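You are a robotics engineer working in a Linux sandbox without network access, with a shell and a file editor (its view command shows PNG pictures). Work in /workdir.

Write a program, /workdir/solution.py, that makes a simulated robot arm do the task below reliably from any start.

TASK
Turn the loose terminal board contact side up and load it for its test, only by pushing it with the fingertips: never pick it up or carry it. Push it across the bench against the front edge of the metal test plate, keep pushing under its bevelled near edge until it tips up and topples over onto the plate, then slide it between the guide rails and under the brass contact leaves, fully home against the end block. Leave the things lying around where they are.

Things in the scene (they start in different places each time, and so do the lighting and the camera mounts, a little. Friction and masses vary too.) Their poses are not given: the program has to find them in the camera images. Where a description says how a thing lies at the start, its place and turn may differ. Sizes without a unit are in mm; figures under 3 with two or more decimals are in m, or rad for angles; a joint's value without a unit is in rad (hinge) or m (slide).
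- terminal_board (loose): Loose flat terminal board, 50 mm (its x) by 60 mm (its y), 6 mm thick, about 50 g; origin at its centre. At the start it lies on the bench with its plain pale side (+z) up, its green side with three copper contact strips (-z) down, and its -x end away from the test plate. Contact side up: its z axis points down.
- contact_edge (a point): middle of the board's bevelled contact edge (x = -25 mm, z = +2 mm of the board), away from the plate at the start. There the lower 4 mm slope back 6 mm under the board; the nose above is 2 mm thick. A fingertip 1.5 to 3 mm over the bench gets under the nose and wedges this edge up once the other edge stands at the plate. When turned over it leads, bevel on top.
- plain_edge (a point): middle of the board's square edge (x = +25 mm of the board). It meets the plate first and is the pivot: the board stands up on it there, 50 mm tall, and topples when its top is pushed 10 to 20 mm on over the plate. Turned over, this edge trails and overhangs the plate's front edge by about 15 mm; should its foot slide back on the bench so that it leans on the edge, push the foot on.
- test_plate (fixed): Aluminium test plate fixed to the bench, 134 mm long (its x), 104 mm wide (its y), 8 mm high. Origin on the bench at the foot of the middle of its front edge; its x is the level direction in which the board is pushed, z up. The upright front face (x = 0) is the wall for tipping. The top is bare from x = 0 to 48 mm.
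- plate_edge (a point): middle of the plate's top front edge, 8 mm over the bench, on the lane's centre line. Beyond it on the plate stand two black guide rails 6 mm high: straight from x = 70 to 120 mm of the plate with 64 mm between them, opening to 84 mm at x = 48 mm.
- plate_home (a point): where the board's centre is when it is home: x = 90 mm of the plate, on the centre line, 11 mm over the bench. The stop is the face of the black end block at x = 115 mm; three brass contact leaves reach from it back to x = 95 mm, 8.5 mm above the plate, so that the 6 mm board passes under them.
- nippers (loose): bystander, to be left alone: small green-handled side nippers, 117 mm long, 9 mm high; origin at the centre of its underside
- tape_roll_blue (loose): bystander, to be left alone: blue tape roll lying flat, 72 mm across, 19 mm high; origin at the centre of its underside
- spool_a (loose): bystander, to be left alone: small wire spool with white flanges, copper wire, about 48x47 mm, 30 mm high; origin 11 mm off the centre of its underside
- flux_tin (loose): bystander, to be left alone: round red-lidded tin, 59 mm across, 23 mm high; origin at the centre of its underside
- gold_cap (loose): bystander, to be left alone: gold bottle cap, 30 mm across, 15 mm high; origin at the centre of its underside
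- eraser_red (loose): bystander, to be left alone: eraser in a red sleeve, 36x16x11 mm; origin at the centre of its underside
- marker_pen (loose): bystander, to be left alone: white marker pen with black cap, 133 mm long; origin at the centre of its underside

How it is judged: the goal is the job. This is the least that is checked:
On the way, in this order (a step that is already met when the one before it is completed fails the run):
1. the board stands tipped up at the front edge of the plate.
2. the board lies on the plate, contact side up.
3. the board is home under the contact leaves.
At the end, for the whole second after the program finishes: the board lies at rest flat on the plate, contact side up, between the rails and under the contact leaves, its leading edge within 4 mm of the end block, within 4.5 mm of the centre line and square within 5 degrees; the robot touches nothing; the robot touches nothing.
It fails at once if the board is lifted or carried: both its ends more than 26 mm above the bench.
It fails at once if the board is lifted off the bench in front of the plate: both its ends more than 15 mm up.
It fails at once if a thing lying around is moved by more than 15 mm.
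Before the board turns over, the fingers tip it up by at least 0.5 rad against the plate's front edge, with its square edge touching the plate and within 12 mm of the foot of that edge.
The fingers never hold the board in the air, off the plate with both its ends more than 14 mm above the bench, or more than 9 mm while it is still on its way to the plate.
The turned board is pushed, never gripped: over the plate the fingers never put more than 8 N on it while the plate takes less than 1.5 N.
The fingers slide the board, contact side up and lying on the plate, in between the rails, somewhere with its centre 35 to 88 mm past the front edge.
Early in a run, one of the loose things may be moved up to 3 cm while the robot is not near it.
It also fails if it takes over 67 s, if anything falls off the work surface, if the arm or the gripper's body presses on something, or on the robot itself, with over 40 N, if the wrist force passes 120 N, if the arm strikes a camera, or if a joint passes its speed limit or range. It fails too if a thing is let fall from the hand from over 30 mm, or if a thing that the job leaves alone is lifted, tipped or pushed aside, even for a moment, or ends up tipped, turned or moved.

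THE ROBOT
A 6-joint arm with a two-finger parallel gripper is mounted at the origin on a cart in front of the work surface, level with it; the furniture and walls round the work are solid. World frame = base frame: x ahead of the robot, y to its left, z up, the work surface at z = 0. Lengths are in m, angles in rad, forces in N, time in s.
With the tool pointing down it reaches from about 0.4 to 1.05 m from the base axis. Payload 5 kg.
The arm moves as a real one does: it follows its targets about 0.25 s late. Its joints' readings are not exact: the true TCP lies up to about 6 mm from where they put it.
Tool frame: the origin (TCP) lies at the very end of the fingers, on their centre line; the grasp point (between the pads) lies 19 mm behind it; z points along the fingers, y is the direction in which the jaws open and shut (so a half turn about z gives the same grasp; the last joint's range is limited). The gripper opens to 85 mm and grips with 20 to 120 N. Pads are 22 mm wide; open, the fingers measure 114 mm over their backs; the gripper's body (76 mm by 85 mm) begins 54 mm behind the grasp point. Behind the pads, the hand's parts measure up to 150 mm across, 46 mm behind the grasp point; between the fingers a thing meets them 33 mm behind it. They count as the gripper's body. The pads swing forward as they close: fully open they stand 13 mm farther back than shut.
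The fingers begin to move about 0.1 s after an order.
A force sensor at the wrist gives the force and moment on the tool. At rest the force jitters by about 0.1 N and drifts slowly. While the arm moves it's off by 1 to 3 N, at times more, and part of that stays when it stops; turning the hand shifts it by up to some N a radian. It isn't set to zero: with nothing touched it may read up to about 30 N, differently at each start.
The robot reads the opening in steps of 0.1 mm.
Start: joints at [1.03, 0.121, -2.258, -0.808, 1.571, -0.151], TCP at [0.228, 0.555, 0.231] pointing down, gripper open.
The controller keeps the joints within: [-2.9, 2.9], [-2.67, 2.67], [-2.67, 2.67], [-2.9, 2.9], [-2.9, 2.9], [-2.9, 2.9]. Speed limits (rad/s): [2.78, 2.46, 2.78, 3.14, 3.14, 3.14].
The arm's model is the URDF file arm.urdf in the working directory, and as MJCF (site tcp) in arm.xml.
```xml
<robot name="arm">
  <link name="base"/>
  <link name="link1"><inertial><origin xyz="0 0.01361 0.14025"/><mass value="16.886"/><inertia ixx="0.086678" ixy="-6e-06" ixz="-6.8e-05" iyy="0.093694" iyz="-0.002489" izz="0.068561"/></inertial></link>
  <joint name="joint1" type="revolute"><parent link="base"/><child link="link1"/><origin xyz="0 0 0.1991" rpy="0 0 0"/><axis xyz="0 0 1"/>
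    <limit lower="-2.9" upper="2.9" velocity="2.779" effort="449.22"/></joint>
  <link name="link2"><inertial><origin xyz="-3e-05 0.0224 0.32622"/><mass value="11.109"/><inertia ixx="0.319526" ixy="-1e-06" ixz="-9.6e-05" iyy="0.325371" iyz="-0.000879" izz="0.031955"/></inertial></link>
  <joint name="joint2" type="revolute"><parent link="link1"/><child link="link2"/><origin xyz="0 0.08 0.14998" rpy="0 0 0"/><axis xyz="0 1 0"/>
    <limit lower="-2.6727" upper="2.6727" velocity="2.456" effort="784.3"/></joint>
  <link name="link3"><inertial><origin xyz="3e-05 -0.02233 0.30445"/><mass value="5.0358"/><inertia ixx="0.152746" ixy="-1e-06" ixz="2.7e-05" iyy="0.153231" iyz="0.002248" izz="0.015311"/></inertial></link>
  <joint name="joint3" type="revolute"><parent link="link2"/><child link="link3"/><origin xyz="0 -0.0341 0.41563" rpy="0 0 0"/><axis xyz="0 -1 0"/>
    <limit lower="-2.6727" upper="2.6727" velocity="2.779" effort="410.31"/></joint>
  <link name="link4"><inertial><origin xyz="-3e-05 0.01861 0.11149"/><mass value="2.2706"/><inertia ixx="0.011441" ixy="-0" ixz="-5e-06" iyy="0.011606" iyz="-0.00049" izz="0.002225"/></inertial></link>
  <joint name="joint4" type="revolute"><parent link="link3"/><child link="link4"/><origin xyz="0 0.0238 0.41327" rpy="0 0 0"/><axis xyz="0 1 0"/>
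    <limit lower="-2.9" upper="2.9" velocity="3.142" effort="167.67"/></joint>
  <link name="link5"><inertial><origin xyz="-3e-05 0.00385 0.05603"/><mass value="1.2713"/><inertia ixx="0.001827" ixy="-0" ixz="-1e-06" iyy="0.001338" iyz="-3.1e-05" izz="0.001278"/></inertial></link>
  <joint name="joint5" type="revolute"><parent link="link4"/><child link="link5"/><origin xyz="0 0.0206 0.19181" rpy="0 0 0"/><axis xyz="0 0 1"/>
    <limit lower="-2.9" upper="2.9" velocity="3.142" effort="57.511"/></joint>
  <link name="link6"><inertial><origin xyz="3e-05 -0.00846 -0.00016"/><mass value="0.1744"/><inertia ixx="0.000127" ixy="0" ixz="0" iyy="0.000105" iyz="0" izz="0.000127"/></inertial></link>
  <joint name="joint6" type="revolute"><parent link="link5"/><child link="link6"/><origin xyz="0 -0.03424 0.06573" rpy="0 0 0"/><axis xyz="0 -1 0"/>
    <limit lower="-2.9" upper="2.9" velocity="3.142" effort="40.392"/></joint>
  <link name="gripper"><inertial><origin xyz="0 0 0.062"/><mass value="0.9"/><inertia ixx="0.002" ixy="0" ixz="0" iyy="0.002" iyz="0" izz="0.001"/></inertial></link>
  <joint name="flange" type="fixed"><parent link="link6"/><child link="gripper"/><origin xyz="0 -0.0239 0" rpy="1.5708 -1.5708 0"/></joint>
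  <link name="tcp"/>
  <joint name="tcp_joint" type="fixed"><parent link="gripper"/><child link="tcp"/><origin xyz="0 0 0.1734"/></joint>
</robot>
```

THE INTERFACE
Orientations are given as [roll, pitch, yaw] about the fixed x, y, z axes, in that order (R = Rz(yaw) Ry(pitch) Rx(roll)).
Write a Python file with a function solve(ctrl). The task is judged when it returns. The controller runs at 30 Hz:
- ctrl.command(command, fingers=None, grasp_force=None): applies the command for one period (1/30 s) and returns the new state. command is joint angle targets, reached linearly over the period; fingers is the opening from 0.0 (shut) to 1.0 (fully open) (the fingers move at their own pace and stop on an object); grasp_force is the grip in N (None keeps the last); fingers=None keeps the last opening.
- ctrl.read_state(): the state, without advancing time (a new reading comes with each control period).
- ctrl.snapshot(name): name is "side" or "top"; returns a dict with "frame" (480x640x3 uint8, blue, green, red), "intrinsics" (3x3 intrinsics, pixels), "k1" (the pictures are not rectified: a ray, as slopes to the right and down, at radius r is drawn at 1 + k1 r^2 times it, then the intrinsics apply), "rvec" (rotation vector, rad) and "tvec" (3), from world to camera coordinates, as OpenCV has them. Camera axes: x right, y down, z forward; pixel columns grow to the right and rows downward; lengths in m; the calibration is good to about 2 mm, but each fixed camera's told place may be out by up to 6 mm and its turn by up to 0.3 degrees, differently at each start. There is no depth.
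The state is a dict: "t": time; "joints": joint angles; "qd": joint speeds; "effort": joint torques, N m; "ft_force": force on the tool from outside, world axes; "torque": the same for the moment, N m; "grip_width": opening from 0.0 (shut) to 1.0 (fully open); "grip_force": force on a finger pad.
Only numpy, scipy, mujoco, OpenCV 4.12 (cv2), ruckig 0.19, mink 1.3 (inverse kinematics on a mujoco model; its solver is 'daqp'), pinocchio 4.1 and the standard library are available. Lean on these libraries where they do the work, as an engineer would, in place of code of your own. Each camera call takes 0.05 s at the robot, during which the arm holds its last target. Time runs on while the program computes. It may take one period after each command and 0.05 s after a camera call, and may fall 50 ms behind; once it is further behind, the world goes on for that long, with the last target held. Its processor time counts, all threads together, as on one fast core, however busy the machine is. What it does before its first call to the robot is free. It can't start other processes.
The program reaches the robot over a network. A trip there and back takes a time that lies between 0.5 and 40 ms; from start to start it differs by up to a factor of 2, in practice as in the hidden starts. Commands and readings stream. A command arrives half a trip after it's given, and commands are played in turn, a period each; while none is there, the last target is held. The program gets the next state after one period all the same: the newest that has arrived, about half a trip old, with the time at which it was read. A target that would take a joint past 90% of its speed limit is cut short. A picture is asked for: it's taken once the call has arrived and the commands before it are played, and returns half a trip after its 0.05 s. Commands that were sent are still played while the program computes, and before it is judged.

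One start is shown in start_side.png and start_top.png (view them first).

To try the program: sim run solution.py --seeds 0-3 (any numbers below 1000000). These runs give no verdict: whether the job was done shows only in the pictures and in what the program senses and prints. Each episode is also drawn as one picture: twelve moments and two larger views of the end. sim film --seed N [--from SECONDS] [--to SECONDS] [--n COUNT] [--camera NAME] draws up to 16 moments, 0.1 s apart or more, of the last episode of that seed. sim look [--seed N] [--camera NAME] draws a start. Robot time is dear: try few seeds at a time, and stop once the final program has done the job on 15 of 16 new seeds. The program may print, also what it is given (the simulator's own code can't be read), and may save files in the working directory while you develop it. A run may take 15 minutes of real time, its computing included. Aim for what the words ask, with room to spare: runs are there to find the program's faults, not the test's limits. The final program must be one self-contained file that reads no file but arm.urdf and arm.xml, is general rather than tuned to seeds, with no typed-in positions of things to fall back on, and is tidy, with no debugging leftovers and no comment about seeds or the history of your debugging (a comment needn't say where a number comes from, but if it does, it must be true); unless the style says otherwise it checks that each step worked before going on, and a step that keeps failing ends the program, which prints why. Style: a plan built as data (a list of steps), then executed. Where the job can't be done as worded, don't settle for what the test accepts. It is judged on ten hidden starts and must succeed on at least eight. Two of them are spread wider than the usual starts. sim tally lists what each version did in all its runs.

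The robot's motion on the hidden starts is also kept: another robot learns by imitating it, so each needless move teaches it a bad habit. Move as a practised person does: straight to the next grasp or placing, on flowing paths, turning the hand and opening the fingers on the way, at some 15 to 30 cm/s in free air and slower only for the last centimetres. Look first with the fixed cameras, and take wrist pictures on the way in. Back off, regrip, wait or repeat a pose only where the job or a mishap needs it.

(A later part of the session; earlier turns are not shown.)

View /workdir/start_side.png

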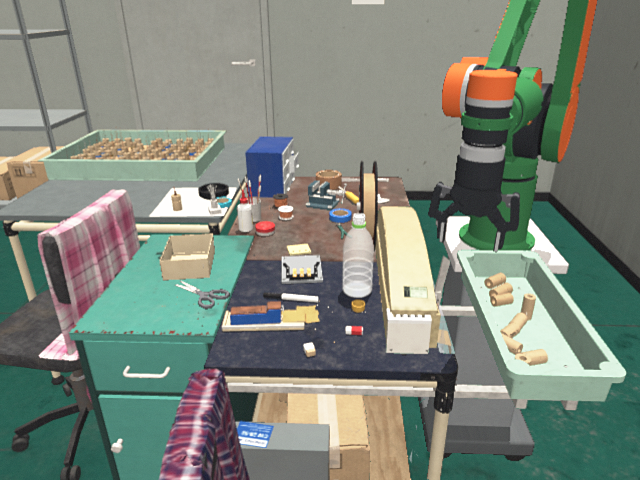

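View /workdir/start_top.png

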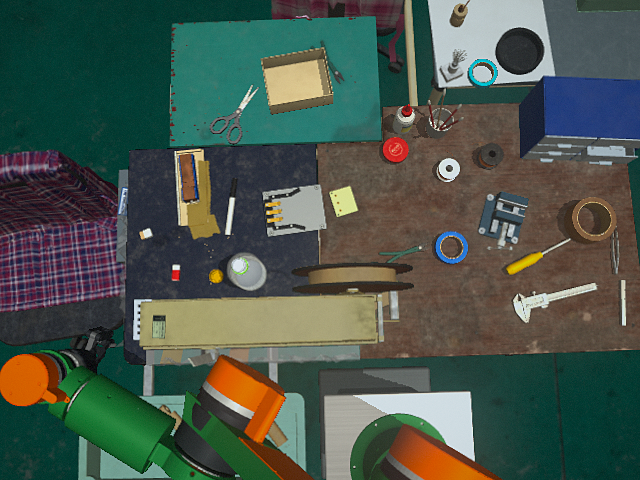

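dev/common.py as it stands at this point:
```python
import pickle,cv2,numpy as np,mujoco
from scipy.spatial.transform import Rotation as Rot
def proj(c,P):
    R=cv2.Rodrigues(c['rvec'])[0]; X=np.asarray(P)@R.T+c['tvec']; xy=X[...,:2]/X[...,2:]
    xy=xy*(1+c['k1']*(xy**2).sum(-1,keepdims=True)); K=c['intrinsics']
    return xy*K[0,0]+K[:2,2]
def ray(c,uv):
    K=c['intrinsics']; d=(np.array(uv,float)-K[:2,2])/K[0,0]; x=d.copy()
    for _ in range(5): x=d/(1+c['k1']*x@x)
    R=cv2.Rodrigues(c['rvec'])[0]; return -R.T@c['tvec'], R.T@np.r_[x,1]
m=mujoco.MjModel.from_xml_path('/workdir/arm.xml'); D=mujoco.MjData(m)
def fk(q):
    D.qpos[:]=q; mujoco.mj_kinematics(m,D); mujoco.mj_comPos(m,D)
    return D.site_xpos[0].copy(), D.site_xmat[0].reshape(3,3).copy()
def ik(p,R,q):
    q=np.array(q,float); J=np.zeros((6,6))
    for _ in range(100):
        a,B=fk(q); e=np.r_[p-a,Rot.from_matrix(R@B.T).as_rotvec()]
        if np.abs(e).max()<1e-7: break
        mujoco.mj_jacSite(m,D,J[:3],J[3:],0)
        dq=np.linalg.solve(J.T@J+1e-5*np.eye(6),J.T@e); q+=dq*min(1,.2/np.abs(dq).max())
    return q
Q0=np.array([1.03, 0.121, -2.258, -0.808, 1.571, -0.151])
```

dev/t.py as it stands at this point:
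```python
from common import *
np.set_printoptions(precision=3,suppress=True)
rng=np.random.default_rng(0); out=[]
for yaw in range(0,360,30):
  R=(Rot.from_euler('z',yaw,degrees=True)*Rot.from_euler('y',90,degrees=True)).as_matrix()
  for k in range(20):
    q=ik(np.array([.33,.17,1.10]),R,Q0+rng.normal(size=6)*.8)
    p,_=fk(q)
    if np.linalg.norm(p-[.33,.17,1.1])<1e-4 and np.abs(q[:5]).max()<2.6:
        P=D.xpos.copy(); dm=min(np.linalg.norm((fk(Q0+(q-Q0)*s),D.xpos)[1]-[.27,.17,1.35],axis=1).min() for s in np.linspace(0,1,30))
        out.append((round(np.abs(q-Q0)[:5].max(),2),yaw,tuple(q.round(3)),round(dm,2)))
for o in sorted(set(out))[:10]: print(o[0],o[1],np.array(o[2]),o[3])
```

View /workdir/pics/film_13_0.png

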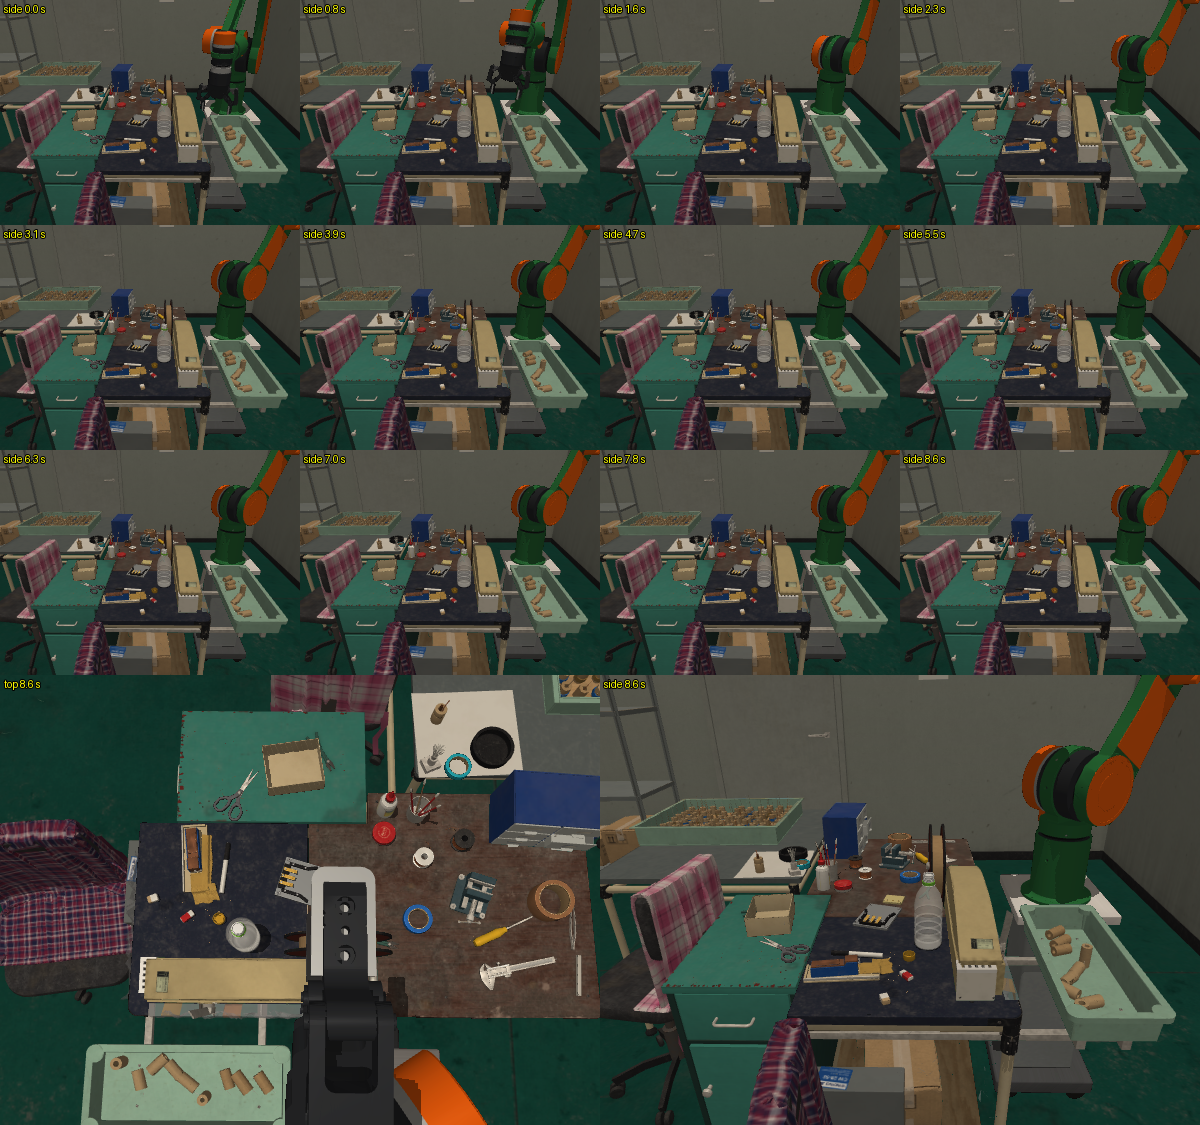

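```bash
cd /workdir/dev; cat > probe.py <<'E'
import sys; sys.path.insert(0,'/workdir/dev')
from common import *
def solve(ctrl):
    st=ctrl.read_state(); q=st['joints'].copy(); log=[]; pics=[]
    def cmd(t):
        nonlocal q,st
        q=t; st=ctrl.command(q,fingers=0.); log.append((st['t'],fk(q)[0],fk(st['joints'])[0],st['ft_force'],st['effort'],q.copy(),st['joints']))
    def go(p,R,T,w=15):
        t=ik(np.array(p),R,q); n=int(T*30); a=q.copy()
        for i in range(1,n+1):
            s=i/n; s=s**3*(10-15*s+6*s*s); cmd(a+(t-a)*s)
        for i in range(w): cmd(q)
    def down(R,dist,v):
        p=fk(q)[0]; f0=st['ft_force'].copy()
        for i in range(int(dist/v*30)):
            p[2]-=v/30; cmd(ik(p,R,q))
            if np.linalg.norm(st['ft_force']-f0)>4: print('touch',fk(st['joints'])[0],st['ft_force']-f0); return
        print('no touch',p)
    R=Rot.from_euler('xyz',[180,0,90],degrees=True).as_matrix()
    go([.36,.40,.32],R,1.3,0); go([.395,.09,.275],R,1.8); down(R,.05,.015); pics.append(ctrl.snapshot('side'))
    go([.395,.09,.3],R,.7,0)
    go([.58,.09,.2],R,1.3,0);go([.58,.09,.09],R,1.2,20); pics.append(ctrl.snapshot('side')); pics.append(ctrl.snapshot('top'))
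    pickle.dump((log,pics),open('/workdir/dev/probe.pkl','wb'))
E
cd ..; sim run dev/probe.py --seeds 0; cd dev; python3 -c "
from common import *
l,o=pickle.load(open('probe.pkl','rb'))
im=[cv2.resize(x['frame'][40:340,200:560],None,fx=2.2,fy=2.2,interpolation=cv2.INTER_CUBIC) for x in o]
cv2.imwrite('o.png',np.vstack([np.hstack(im[:2]),np.hstack([im[2],im[2]*0])]))
np.set_printoptions(precision=1,suppress=True,linewidth=200)
for x in l[::4]: print(round(x[0],2),x[1]*1e3,x[2]*1e3,x[3]-l[0][3])
"
```

View /workdir/dev/o.png

```text
seed 0: ran (12.28 s)
  peaks (forces smoothed over 0.04 s; joint_speed as a share of its limit): {'wrist_N': 53.62, 'joint_speed': 0.45}
  printed:
    no touch [0.395 0.09  0.225]
seed 0 drawn, picture: /workdir/pics/film_14_0.png
1 run
0.03 [227.9 554.7 230.8] [227.8 554.7 230.8] [0. 0. 0.]
0.17 [230.8 552.5 232.5] [227.8 554.7 230.9] [-0.1  0.1  0.2]
0.3 [242.3 544.  239.2] [228.8 554.2 231.6] [-0.9  0.2  0.3]
0.43 [262.8 527.  251.4] [234.8 549.7 234.4] [-1.  -0.3  0.4]
0.57 [288.7 502.2 267.5] [248.5 538.9 241.9] [-0.6  2.1 -2.7]
0.7 [314.5 472.5 284.7] [269.3 521.1 254.5] [-2.2  0.4 -0.1]
0.83 [335.6 443.  300. ] [294.  496.8 270.8] [-2.8 -0.9  0.1]
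0.97 [349.9 419.3 311.4] [317.9 468.9 287.8] [-2.2 -1.2 -1.6]
1.1 [357.5 405.  317.8] [337.2 442.1 302.8] [ 0.  -0.4 -0.3]
1.23 [359.9 400.2 319.9] [350.1 421.1 313.7] [-0.   0.1 -0. ]
1.37 [360.1 399.8 320. ] [357.  408.3 319.7] [-0.5  1.3 -0.5]
1.5 [361.8 396.2 319.8] [359.3 403.  320.8] [-0.2  0.5  0. ]
1.63 [367.  384.4 319.1] [360.1 399.9 318.8] [-0.4  0.4  0.5]
1.77 [375.8 362.3 317.7] [363.  392.8 317.7] [-1.   2.2 -1. ]
1.9 [386.5 330.4 315.1] [369.5 377.8 317.6] [-0.1  0.4 -0. ]
2.03 [396.6 290.8 311.2] [378.8 353.7 316.7] [0.9 1.4 0.3]
2.17 [403.7 247.2 305.8] [389.1 321.2 314.1] [-1.3  0.6 -0.8]
2.3 [406.7 204.  299.3] [398.3 282.1 310.1] [-0.4  2.1  1.5]
2.43 [406.  165.  292.3] [404.4 240.  304.9] [ 0.6  0.6 -1.8]
2.57 [403.  133.4 285.7] [406.8 198.7 298.8] [-0.3 -0.7  0.9]
2.7 [399.3 110.6 280.3] [405.8 162.  292.3] [-0.7  0.9 -1.5]
2.83 [396.6  96.8 276.8] [402.9 132.4 286.2] [-0.2  0.8 -0.1]
2.97 [395.2  91.  275.3] [399.5 111.2 281.3] [0.  0.1 0.7]
3.1 [395.  90. 275.] [397.1  98.7 278.1] [0.2 0.6 0.2]
3.23 [395.  90. 275.] [396.   93.5 276.3] [-0.2 -0.5 -0.3]
3.37 [395.  90. 275.] [395.4  91.8 275.2] [-0.7 -0.4 -0.1]
3.5 [395.  90. 275.] [395.1  91.1 274.8] [-0.6  0.3 -0.2]
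3.63 [395.   90.  274.5] [395.   90.6 275. ] [-1.   0.1 -0.5]
3.77 [395.   90.  272.5] [394.9  90.3 274.9] [-0.7  0.1 -0.1]
3.9 [395.   90.  270.5] [395.1  90.1 274.4] [-0.6 -0.2 -0.3]
4.03 [395.   90.  268.5] [395.   90.1 272.4] [-1.1  0.5  0.4]
4.17 [395.   90.  266.5] [394.9  90.  270. ] [-0.7 -0.4 -0. ]
4.3 [395.   90.  264.5] [394.9  90.  268. ] [-0.3 -0.   0.1]
4.43 [395.   90.  262.5] [395.   90.  266.2] [-0.9  0.2 -0.3]
4.57 [395.   90.  260.5] [395.   90.  264.2] [-0.2  0.1 -0.3]
4.7 [395.   90.  258.5] [395.   90.  262.2] [-0.8 -0.3  0.1]
4.83 [395.   90.  256.5] [395.   90.  260.2] [-0.6 -0.  -0.3]
4.97 [395.   90.  254.5] [395.   90.  258.2] [-0.5  0.1  0.1]
5.1 [395.   90.  252.5] [395.   90.  256.2] [-1.1  0.1 -0.5]
5.23 [395.   90.  250.5] [395.   90.  254.3] [-0.6 -0.5  0.1]
5.37 [395.   90.  248.5] [395.7  90.  253.1] [-0.7  0.1  0. ]
5.5 [395.   90.  246.5] [397.   90.  252.9] [-1.  -0.3 -0.1]
5.63 [395.   90.  244.5] [398.5  90.  252.8] [-1.1  0.2 -0.1]
5.77 [395.   90.  242.5] [400.   90.  252.7] [-0.2 -0.3 -0. ]
5.9 [395.   90.  240.5] [401.6  90.  252.7] [-0.5 -0.5  0.3]
6.03 [395.   90.  238.5] [403.2  90.  252.7] [-0.4  0.1 -0. ]
6.17 [395.   90.  236.5] [404.8  90.  252.6] [-0.9  0.   0.1]
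6.3 [395.   90.  234.5] [406.3  90.  252.5] [-0.9 -0.3 -0.2]
6.43 [395.   90.  232.5] [407.9  90.  252.4] [-0.9  0.  -0.2]
6.57 [395.   90.  230.5] [409.5  90.  252.2] [-1.1 -0.4 -0.2]
6.7 [395.   90.  228.5] [411.1  90.  252.1] [0.  0.2 0.3]
6.83 [395.   90.  226.5] [412.7  90.  251.9] [-0.7  0.   0.1]
7.03 [395.   90.  225.1] [415.   90.  251.5] [-0.7 -0.1 -0.1]
7.16 [396.2  90.  231.4] [416.   90.  250.9] [-0.5  0.6  0.6]
7.29 [398.5  90.  251.4] [414.1  90.  249.4] [-0.7 -0.1 -0.3]
7.42 [398.2  90.  277.7] [406.6  89.9 248.6] [-7.2  3.6 19.1]
7.56 [395.8  90.  296. ] [399.   89.9 257.3] [-0.3  0.8 -1.7]
7.69 [395.  90. 300.] [398.2  89.9 279.2] [-1.9  0.6  1. ]
7.83 [396.7  90.  299.9] [397.4  89.9 294.9] [-0.2  0.7  0.3]
7.96 [406.7  90.  299.2] [396.3  89.9 298.1] [-0.8  0.2 -0.1]
8.09 [428.1  90.  296. ] [400.1  89.9 298. ] [-1.4  0.6  0.3]
8.22 [459.7  90.  287.3] [413.7  89.8 298.5] [-1.8  0.8  1.2]
8.36 [496.3  90.  271. ] [436.5  89.8 294.8] [-1.8 -2.6  0.7]
8.49 [530.8  90.  248.4] [467.2  89.8 284.3] [-1.7  0.6  1.9]
8.62 [557.3  90.  225.2] [501.   89.7 265.9] [-0.3 -2.8 -1.1]
8.76 [573.2  90.  208.2] [531.6  89.7 242.1] [2.8 0.9 0.3]
8.89 [579.4  90.  200.8] [554.2  89.7 218.9] [-0.6 -1.5 -0.7]
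9.03 [580.  90. 200.] [567.7  89.7 202.6] [-0.4 -0.4  0.5]
9.16 [580.4  90.  197.6] [574.2  89.6 196.6] [-0.   0.2 -0.5]
9.29 [581.7  90.  188.5] [578.3  89.7 199.8] [-0.2 -0.1 -0.1]
9.43 [583.5  90.  172. ] [581.7  89.7 199.5] [-0.6  0.3  1.7]
9.56 [584.6  90.  150.4] [584.4  89.9 188. ] [ 0.1 -0.2  0.2]
9.69 [584.2  90.  127.7] [586.   89.9 169.1] [ 0.2 -0.4  0.2]
9.82 [582.6  90.  108.4] [586.1  89.9 147.3] [ 0.5  0.4 -0.1]
9.96 [580.9  90.   95.8] [584.9  89.9 125.4] [-1.9  0.3 -1.4]
10.09 [580.1  90.   90.5] [582.7  89.9 106.9] [ 0.2  0.2 -0.3]
10.22 [580.  90.  90.] [580.6  89.9  95.2] [-1.8  0.7 -0.3]
10.36 [580.  90.  90.] [580.3  89.9  92. ] [-0.6 -0.4 -0.2]
10.49 [580.  90.  90.] [581.2  89.9  92.9] [-0.4 -0.2  0. ]
10.62 [580.  90.  90.] [581.2  90.   92.6] [-0.2 -0.1  0.2]
10.76 [580.  90.  90.] [580.5  90.   91. ] [-0.9 -0.3  0.5]
```

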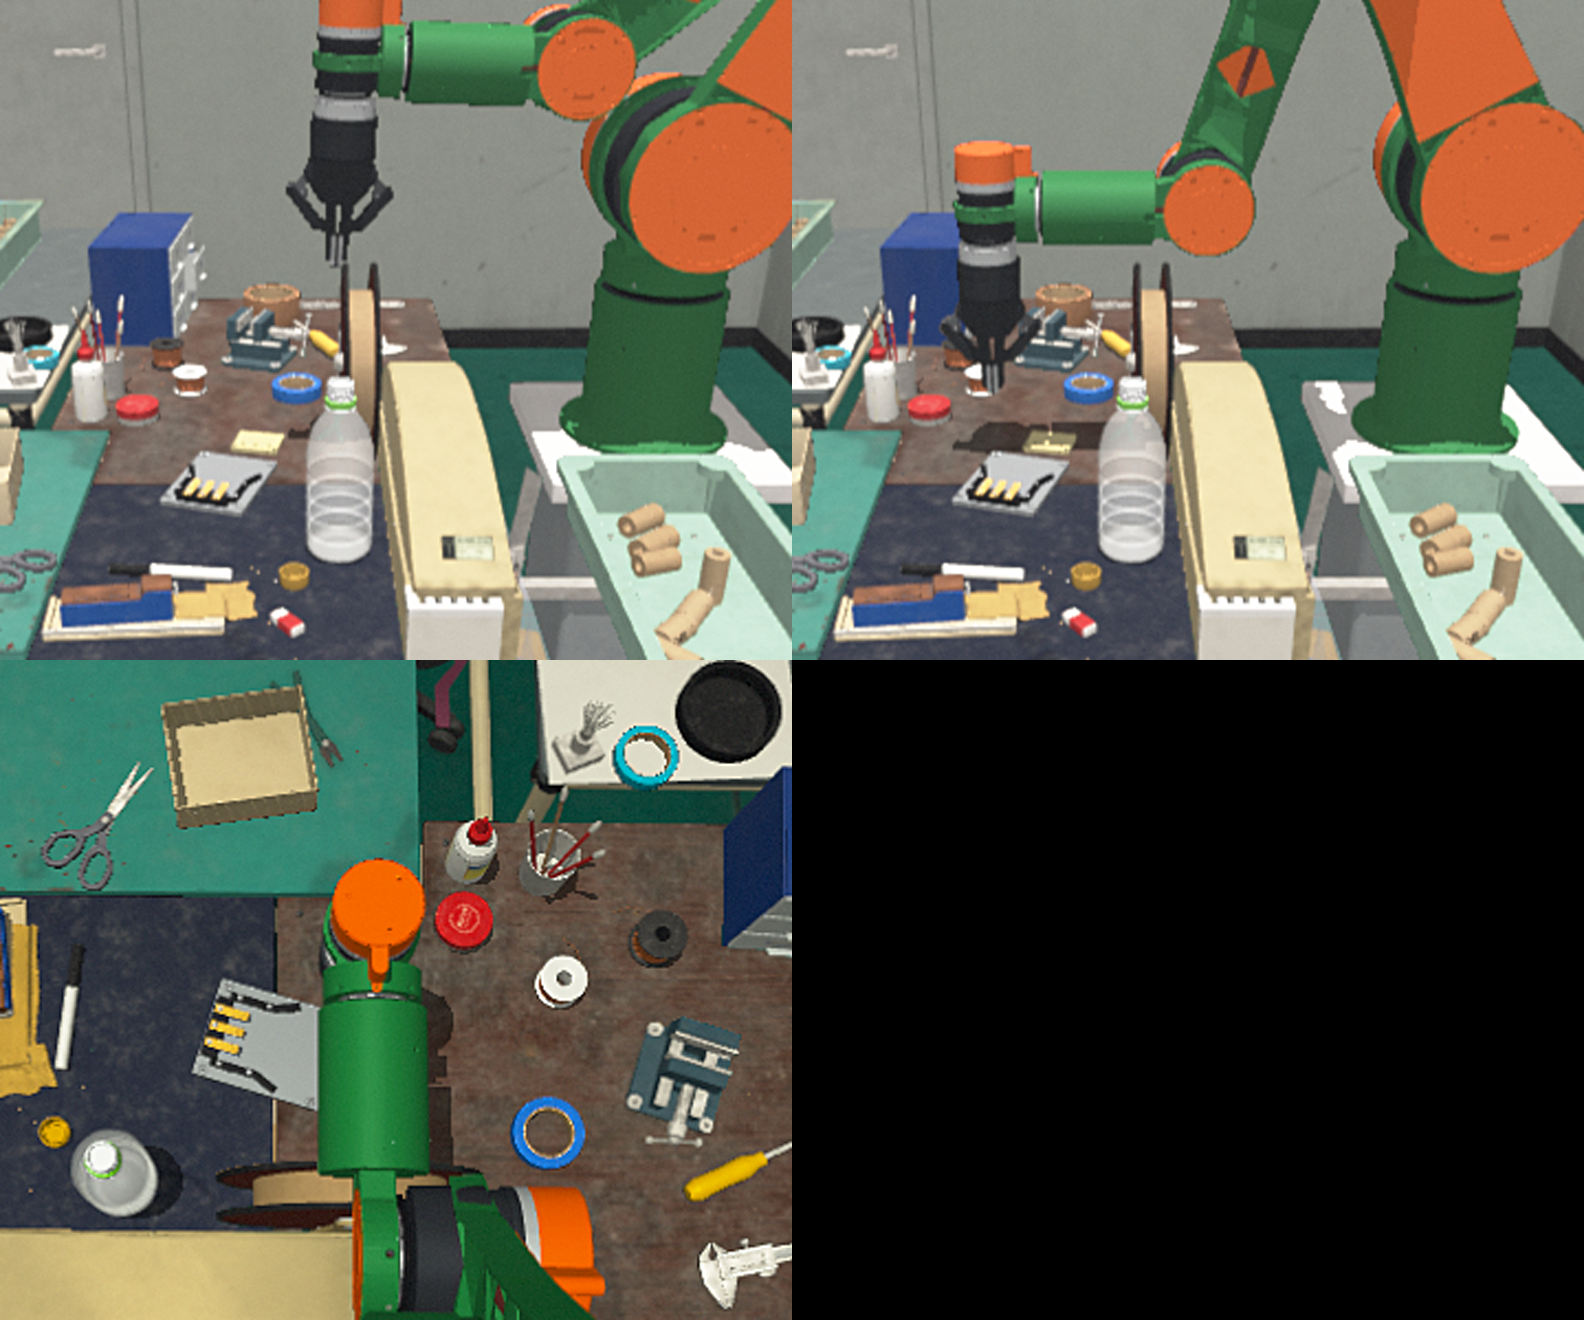

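```bash
cd /workdir; mkdir -p dev/looks; for s in $(seq 100 139); do f=$(sim look --seed $s --camera top | sed 's/.*picture: //'); mv $f dev/looks/$s.png; done; python3 -c "
import cv2;print(cv2.imread('dev/looks/100.png').shape)"; sim tally
cd dev; cat > t.py <<'E'
from common import *
ims=[]
for i in range(12):
    d=pickle.load(open(f's{i}.pkl','rb'))
    # vertical plane y=0.093 seen from the side; horizontal plane z=0.125 from the top
    xs=np.arange(.55,.15,-.001); zs=np.arange(.3,-.02,-.001)
    X,Z=np.meshgrid(xs,zs); uv=proj(d['side'],np.stack([X,X*0+.093,Z],-1)).astype('f4')
    a=cv2.remap(d['side']['frame'],uv[...,0],uv[...,1],cv2.INTER_CUBIC)
    xs=np.arange(.5,.18,-.001); ys=np.arange(.55,-.15,-.001)
    P=np.stack([*np.meshgrid(xs,ys,indexing='ij'),np.full((len(xs),len(ys)),.125)],-1)
    uv=proj(d['top'],P).astype('f4'); b=cv2.remap(d['top']['frame'],uv[...,0],uv[...,1],cv2.INTER_CUBIC)
    ims.append(np.hstack([a[:320],b[:320]]))
im=np.mean(ims,0).astype('u1'); im=np.vstack([im,ims[0]]); im=cv2.resize(im,None,fx=1.5,fy=1.5)
cv2.imwrite('o.png',im)
E
python3 t.py
```

View /workdir/dev/o.png

```text
(480, 640, 3)
version 1, dev/grab.py: 2 runs, on seeds 0-1; peak wrist force 0 N, highest fall 0 mm, largest shift of a thing to be left alone 0 mm
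version 2, dev/grab.py: 10 runs, on seeds 2-11; peak wrist force 0 N, highest fall 0 mm, largest shift of a thing to be left alone 0 mm
version 3, dev/fingers.py: 1 runs, on seeds 0; peak wrist force 1 N, highest fall 0 mm, largest shift of a thing to be left alone 0 mm
version 4, dev/probe.py: 1 runs, on seeds 0; peak wrist force 54 N, highest fall 0 mm, largest shift of a thing to be left alone 0 mm
The program as it stands hasn't run.
```

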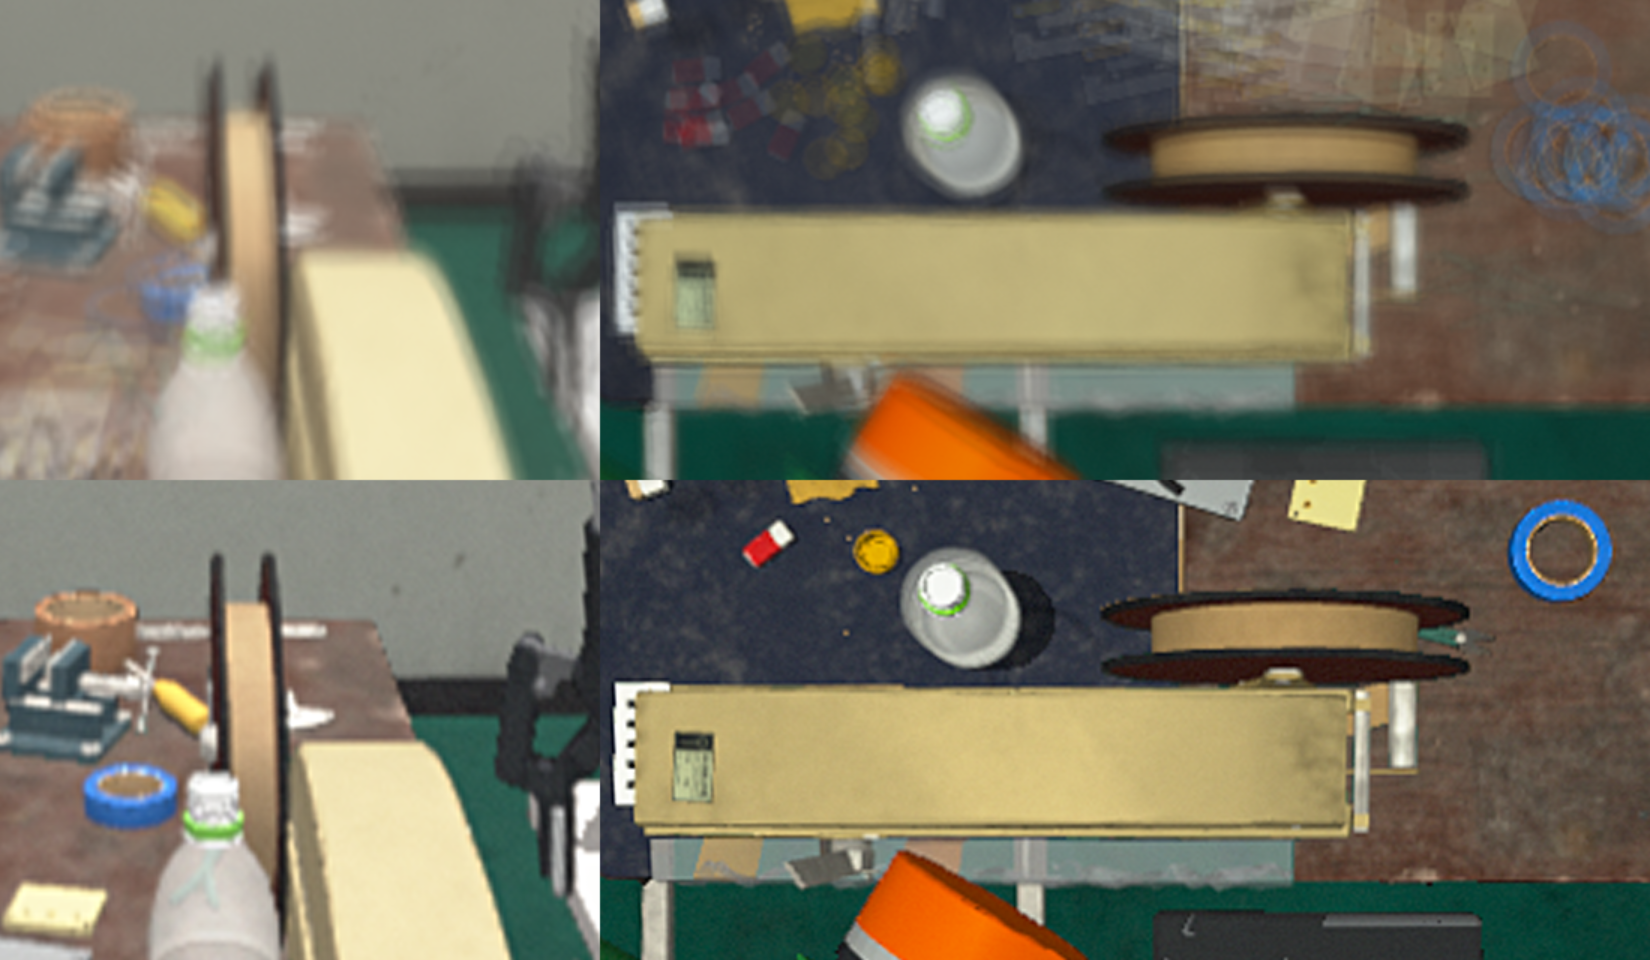

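```bash
cd /workdir/dev; cat > vis.py <<'E'
import cv2, numpy as np
from scipy.optimize import least_squares
from scipy.ndimage import map_coordinates

def rot2(a):
    c, s = np.cos(a), np.sin(a)
    return np.array([[c, -s], [s, c]])

def place(pose, points):
    out = np.array(points, float)
    out[..., :2] = out[..., :2] @ rot2(pose[2]).T + pose[:2]
    return out

class Picture:
    def __init__(self, shot, shift=(0., 0.)):
        self.bgr = shot["frame"].astype(np.float32)
        self.K, self.k1 = shot["intrinsics"], shot["k1"]
        self.R, self.t = cv2.Rodrigues(np.asarray(shot["rvec"], float))[0], np.asarray(shot["tvec"])
        self.shift = np.array(shift)
    def project(self, P):
        X = P @ self.R.T + self.t
        xy = X[..., :2] / X[..., 2:]
        xy = xy * (1 + self.k1 * (xy ** 2).sum(-1, keepdims=True))
        return xy * np.diag(self.K)[:2] + self.K[:2, 2] + self.shift
    def channel(self, w):
        return self.bgr @ np.array(w, np.float32)
    def sample(self, image, P):
        uv = self.project(P).astype(np.float32)
        return cv2.remap(image, uv[..., 0], uv[..., 1], cv2.INTER_LINEAR)

def rect(x0,x1,y0,y1,z): return np.array([[x0,y0,z],[x1,y0,z],[x1,y1,z],[x0,y1,z]])
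CELL=.002
def search(pic, image, shapes, z, lo, hi, yaws, half, centre=(0,0)):
    xs,ys=np.arange(lo[0]-half,hi[0]+half,CELL),np.arange(lo[1]-half,hi[1]+half,CELL)
    X,Y=np.meshgrid(xs,ys)
    view=pic.sample(image,np.stack([X,Y,np.full_like(X,z)],-1))
    n=int(round(half/CELL)); best=(-1,None)
    for yaw in yaws:
        t=np.zeros((2*n+1,2*n+1),np.float32)
        for poly,v in shapes:
            p=(poly[:,:2]-centre)@rot2(yaw).T/CELL+n
            cv2.fillConvexPoly(t,np.round(p*16).astype(np.int32),v,shift=4)
        _,s,_,(i,j)=cv2.minMaxLoc(cv2.matchTemplate(view,t,cv2.TM_CCOEFF_NORMED))
        if s>best[0]: best=(s,np.r_[np.array([xs[i+n],ys[j+n]])-rot2(yaw)@centre,yaw])
    return best

def edge_points(segs, step=.003):
    P,T=[],[]
    for a,b in segs:
        a,b=np.array(a),np.array(b); L=np.linalg.norm(b-a); n=max(2,int((L-.006)/step))
        s=np.linspace(.003/L,1-.003/L,n)[:,None]; P.append(a+(b-a)*s); T.append(np.tile((b-a)/L,(n,1)))
    return np.vstack(P),np.vstack(T)

def fit_edges(pic,image,segs,to_world,x0,reach=(3,2,1.5),floor=12,prior=None):
    """bright side to the left of each segment as seen from the camera"""
    P,T=edge_points(segs); x=np.array(x0,float)
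    for r in reach:
        uv=pic.project(to_world(x,P)); t=pic.project(to_world(x,P+T*1e-3))-uv
        n=np.c_[t[:,1],-t[:,0]]/np.linalg.norm(t,axis=1,keepdims=True)
        s=np.arange(-r-.5,r+.51,.25); g=uv[:,None]+n[:,None]*s[:,None]
        prof=map_coordinates(image,[g[...,1],g[...,0]],order=1)
        grad=prof[:,4:]-prof[:,:-4]; s=s[2:-2]
        k=grad.argmax(1); peak=grad.max(1)
        w=np.clip(grad-.4*peak[:,None],0,None)*(np.abs(s-s[k][:,None])<=1.25)
        ok=(peak>floor)&(k>0)&(k<len(s)-1)
        off=(w*s).sum(1)/(w.sum(1)+1e-9); hit=(uv+n*off[:,None])[ok]
        res=lambda x:((pic.project(to_world(x,P[ok]))-hit)*n[ok]).sum(1)
        if ok.sum()<8: return x,0.
        x=least_squares(res,x,loss='cauchy',f_scale=.35,x_scale='jac',max_nfev=10).x
    return x,(np.abs(res(x))<.6).sum()/len(P)
def outline(poly): return list(zip(poly,np.roll(poly,-1,0)))
PLATE=rect(0,.134,-.052,.052,.008)
RAILS=[rect(.070,.120,.032,.038,.014),rect(.070,.120,-.038,-.032,.014),
  np.array([[.048,.042,.014],[.070,.032,.014],[.070,.038,.014],[.050,.048,.014]]),np.array([[.048,-.042,.014],[.070,-.032,.014],[.070,-.038,.014],[.050,-.048,.014]])]
HEAD=rect(.100,.128,-.028,.028,.016)
BOARD=rect(-.025,.025,-.03,.03,.006)
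def find_plate(pic):
    im=pic.channel((1,0,0))
    s,p=search(pic,im,[(PLATE,1.)]+[(r,0.) for r in RAILS]+[(HEAD,.2)],.008,(.42,-.05),(.76,.36),np.radians(np.arange(40,141,5)),.084,np.array([.067,0]))
    p,q=fit_edges(pic,im,outline(PLATE),place,p)
    return p,s,q
def find_board(pic,plate):
    im=pic.channel((-1,1.3,0))
    c=place(plate,[-.07,0,0])[:2]
    s,p=search(pic,im,[(BOARD,1.)],.006,c-.09,c+.09,plate[2]+np.radians(np.arange(-44,45,4)),.044)
    p,q=fit_edges(pic,im,outline(BOARD),place,p)
    return p,s,q
E
cat > t.py <<'E'
from common import *
from vis import *
import time,glob
cv2.setNumThreads(1)
np.set_printoptions(precision=1,suppress=True,linewidth=200)
d0=pickle.load(open('s0.pkl','rb'))['top']
sift=cv2.SIFT_create(); mask=np.zeros((480,640),'u1'); mask[20:340,130:]=255
k0,e0=sift.detectAndCompute(d0['frame'],mask)
shots=[pickle.load(open(f's{i}.pkl','rb'))['top'] for i in range(12)]
for f in sorted(glob.glob('looks/*.png')):
    im=cv2.imread(f); k,e=sift.detectAndCompute(im,mask)
    ms=[a for a,b in cv2.BFMatcher().knnMatch(e,e0,2) if a.distance<.75*b.distance]
    H,_=cv2.findHomography(np.array([k[a.queryIdx].pt for a in ms]),np.array([k0[a.trainIdx].pt for a in ms]),cv2.RANSAC,1.)
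    shots.append(dict(d0,frame=cv2.warpPerspective(im,H,(640,480))))
tiles=[]
for i,sh in enumerate(shots):
    t=time.time();pic=Picture(sh); p,s,q=find_plate(pic); t1=time.time();b,s2,q2=find_board(pic,p)
    rel=rot2(-p[2])@(b[:2]-p[:2])
    print(i if i<12 else i+88,p[:2]*1e3,'%.1f'%np.degrees(p[2]),'%.2f %.2f'%(s,q),'| rel',rel*1e3,'%.1f'%np.degrees(b[2]-p[2]),'%.2f %.2f'%(s2,q2),'%.2f %.2f'%(t1-t,time.time()-t1))
    X,Y=np.meshgrid(np.arange(.15,-.22,-.0015),np.arange(-.13,.13,.0015)); v=pic.sample(pic.bgr,place(p,np.stack([X,Y,X*0+.008],-1)))
    tiles.append(v.astype('u1'))
tiles+= [tiles[0]*0]*2
cv2.imwrite('o.png',np.vstack([np.hstack(tiles[i:i+6]) for i in range(0,54,6)]))
E
python3 t.py
```

View /workdir/dev/o.png

```text
0 [542.7 102.7] 73.2 0.84 0.96 | rel [-54.8   7.4] 5.3 0.97 1.00 0.03 0.01
1 [524.4 110.3] 102.1 0.84 0.92 | rel [-65.3  -4.3] 0.2 0.96 1.00 0.03 0.01
2 [592.3 115.8] 93.0 0.85 0.99 | rel [-90.9  -1.3] -7.9 0.96 1.00 0.03 0.01
3 [614.6  45.9] 75.9 0.85 0.94 | rel [-65.5   4.1] -10.1 0.96 1.00 0.03 0.01
4 [524.8  22.7] 82.5 0.84 0.94 | rel [-92.2  -2.1] -10.4 0.95 1.00 0.03 0.01
5 [567.1  27.1] 80.2 0.85 0.94 | rel [-91.3  -2.7] -8.8 0.96 1.00 0.03 0.01
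6 [472.2  23.6] 85.7 0.71 0.61 | rel [-46.2   1.8] -3.9 0.94 0.98 0.03 0.01
7 [502.4  36.2] 80.7 0.87 0.97 | rel [-80.5   6.8] 7.4 0.97 1.00 0.03 0.01
8 [553.4 159.1] 99.9 0.86 0.97 | rel [-52.   -2.1] -3.0 0.97 0.98 0.03 0.01
9 [493.   -5.7] 99.4 0.75 0.66 | rel [-59.7   7.1] 9.7 0.96 1.00 0.02 0.01
10 [513.   65.4] 77.9 0.85 0.93 | rel [-69.5  -6.5] 8.2 0.96 1.00 0.03 0.01
11 [511.3  97. ] 73.9 0.85 0.97 | rel [-87.6   7.6] -8.7 0.96 1.00 0.03 0.01
100 [530.8 134.6] 97.7 0.87 0.99 | rel [-70.3  -5.6] 5.9 0.97 1.00 0.03 0.01
101 [502.2  88.6] 92.9 0.84 0.89 | rel [-80.5   7.6] -3.1 0.96 1.00 0.03 0.01
102 [483.3   8.9] 83.0 0.84 0.89 | rel [-61.3  -0.2] 1.6 0.97 1.00 0.03 0.01
103 [522.8  73.2] 102.3 0.85 0.99 | rel [-52.7  -7.1] 3.7 0.97 1.00 0.03 0.02
104 [568.   49.1] 76.9 0.86 0.94 | rel [-76.6   4.6] -2.1 0.97 1.00 0.03 0.01
105 [585.9 159.4] 90.2 0.89 0.95 | rel [-75.9  -5.1] 0.8 0.97 1.00 0.03 0.01
106 [646.6 116.6] 88.8 0.70 0.92 | rel [-47.2  -6. ] -7.4 0.92 1.00 0.03 0.01
107 [576.3  87.8] 97.8 0.86 0.98 | rel [-71.1  -7.9] 11.2 0.97 1.00 0.03 0.01
108 [582.7 141.3] 84.7 0.88 0.93 | rel [-83.5  -7.6] 8.8 0.97 1.00 0.03 0.01
109 [528.5 148.2] 84.3 0.87 0.95 | rel [-65.5  -4.8] -0.4 0.97 1.00 0.03 0.01
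110 [474.8 -20.7] 90.2 0.69 0.63 | rel [-49.4  -7.1] -6.1 0.96 1.00 0.03 0.01
111 [576.5  79.4] 95.2 0.80 0.95 | rel [-56.6  -7.1] 10.9 0.97 1.00 0.03 0.01
112 [559.1 142.4] 73.3 0.85 0.87 | rel [-91.3  -0.1] -5.8 0.96 1.00 0.03 0.01
113 [571.4  87.6] 93.8 0.87 0.97 | rel [-72.3   9.2] -7.7 0.96 0.97 0.03 0.01
114 [565.6 -28.4] 96.8 0.86 1.00 | rel [-65.2   2.7] 0.5 0.96 1.00 0.03 0.01
115 [565.1  60.1] 100.9 0.88 0.99 | rel [-95.5  -7. ] -2.1 0.97 1.00 0.03 0.01
116 [565.1  73.5] 105.3 0.88 0.95 | rel [-70.    1.8] 1.5 0.97 1.00 0.03 0.01
117 [543.9  27.9] 85.3 0.85 0.89 | rel [-69.6  -3.2] -2.7 0.96 1.00 0.03 0.01
118 [581.2 109. ] 92.1 0.85 0.86 | rel [-67.  -2.] 9.7 0.96 1.00 0.03 0.01
119 [529.3  83.2] 77.5 0.87 0.97 | rel [-57.6  -8.7] -11.0 0.97 1.00 0.04 0.01
120 [581.9   3.6] 95.2 0.89 0.95 | rel [-66.4   1.3] -3.1 0.96 1.00 0.03 0.01
121 [575.9  38.1] 88.9 0.86 0.91 | rel [-54.3   8.4] -8.3 0.97 1.00 0.03 0.01
122 [554.9   4.5] 79.8 0.87 0.97 | rel [-54.3  -0.1] -9.7 0.96 1.00 0.03 0.01
123 [558.5  73.7] 78.9 0.86 0.92 | rel [-86.9   5.5] -4.8 0.96 1.00 0.03 0.01
124 [593.5 107.1] 98.3 0.87 0.97 | rel [-62.8   7.8] 1.9 0.97 1.00 0.03 0.01
125 [578.9  59. ] 78.9 0.87 0.94 | rel [-90.2   5.2] 7.9 0.95 1.00 0.03 0.01
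126 [517.6  75.6] 106.3 0.84 0.93 | rel [-89.2  -7.2] 9.9 0.97 1.00 0.03 0.02
127 [567.3  91.1] 104.1 0.87 0.99 | rel [-79.4   2.4] 7.1 0.97 1.00 0.03 0.01
128 [575.9 206.6] 105.7 0.87 0.95 | rel [-91.4  -3.5] 5.5 0.96 1.00 0.03 0.01
129 [584.3   9.1] 103.3 0.85 0.93 | rel [-56.5   5.3] -3.5 0.97 1.00 0.03 0.01
130 [553.6 -11. ] 86.5 0.86 0.97 | rel [-57.6  -1.2] -0.1 0.97 1.00 0.03 0.01
131 [612.  159.9] 77.9 0.86 0.87 | rel [-91.1   8.6] 1.8 0.96 1.00 0.03 0.01
132 [602.1  97.7] 102.8 0.82 0.98 | rel [-53.6   1.5] 10.0 0.96 1.00 0.03 0.01
133 [612.5  94.7] 92.8 0.85 0.91 | rel [-90.4   6.6] -5.6 0.96 1.00 0.03 0.01
134 [588.4  15.1] 99.4 0.87 0.97 | rel [-80.7   5.3] 3.9 0.96 1.00 0.03 0.01
135 [618.8 193.6] 106.4 0.86 0.93 | rel [-84.3  -6. ] 0.3 0.97 0.98 0.03 0.01
136 [555.5  67.6] 100.5 0.88 0.98 | rel [-81.   -1.9] 2.3 0.96 1.00 0.03 0.01
137 [558.  71.] 96.7 0.87 0.98 | rel [-67.9  -1.4] -9.1 0.97 1.00 0.03 0.01
138 [616.6 149.8] 104.9 0.87 0.98 | rel [-52.3   1.7] -7.5 0.96 0.98 0.03 0.01
139 [521.   50.5] 75.2 0.86 0.94 | rel [-48.   -7.6] -6.2 0.96 1.00 0.03 0.01
```

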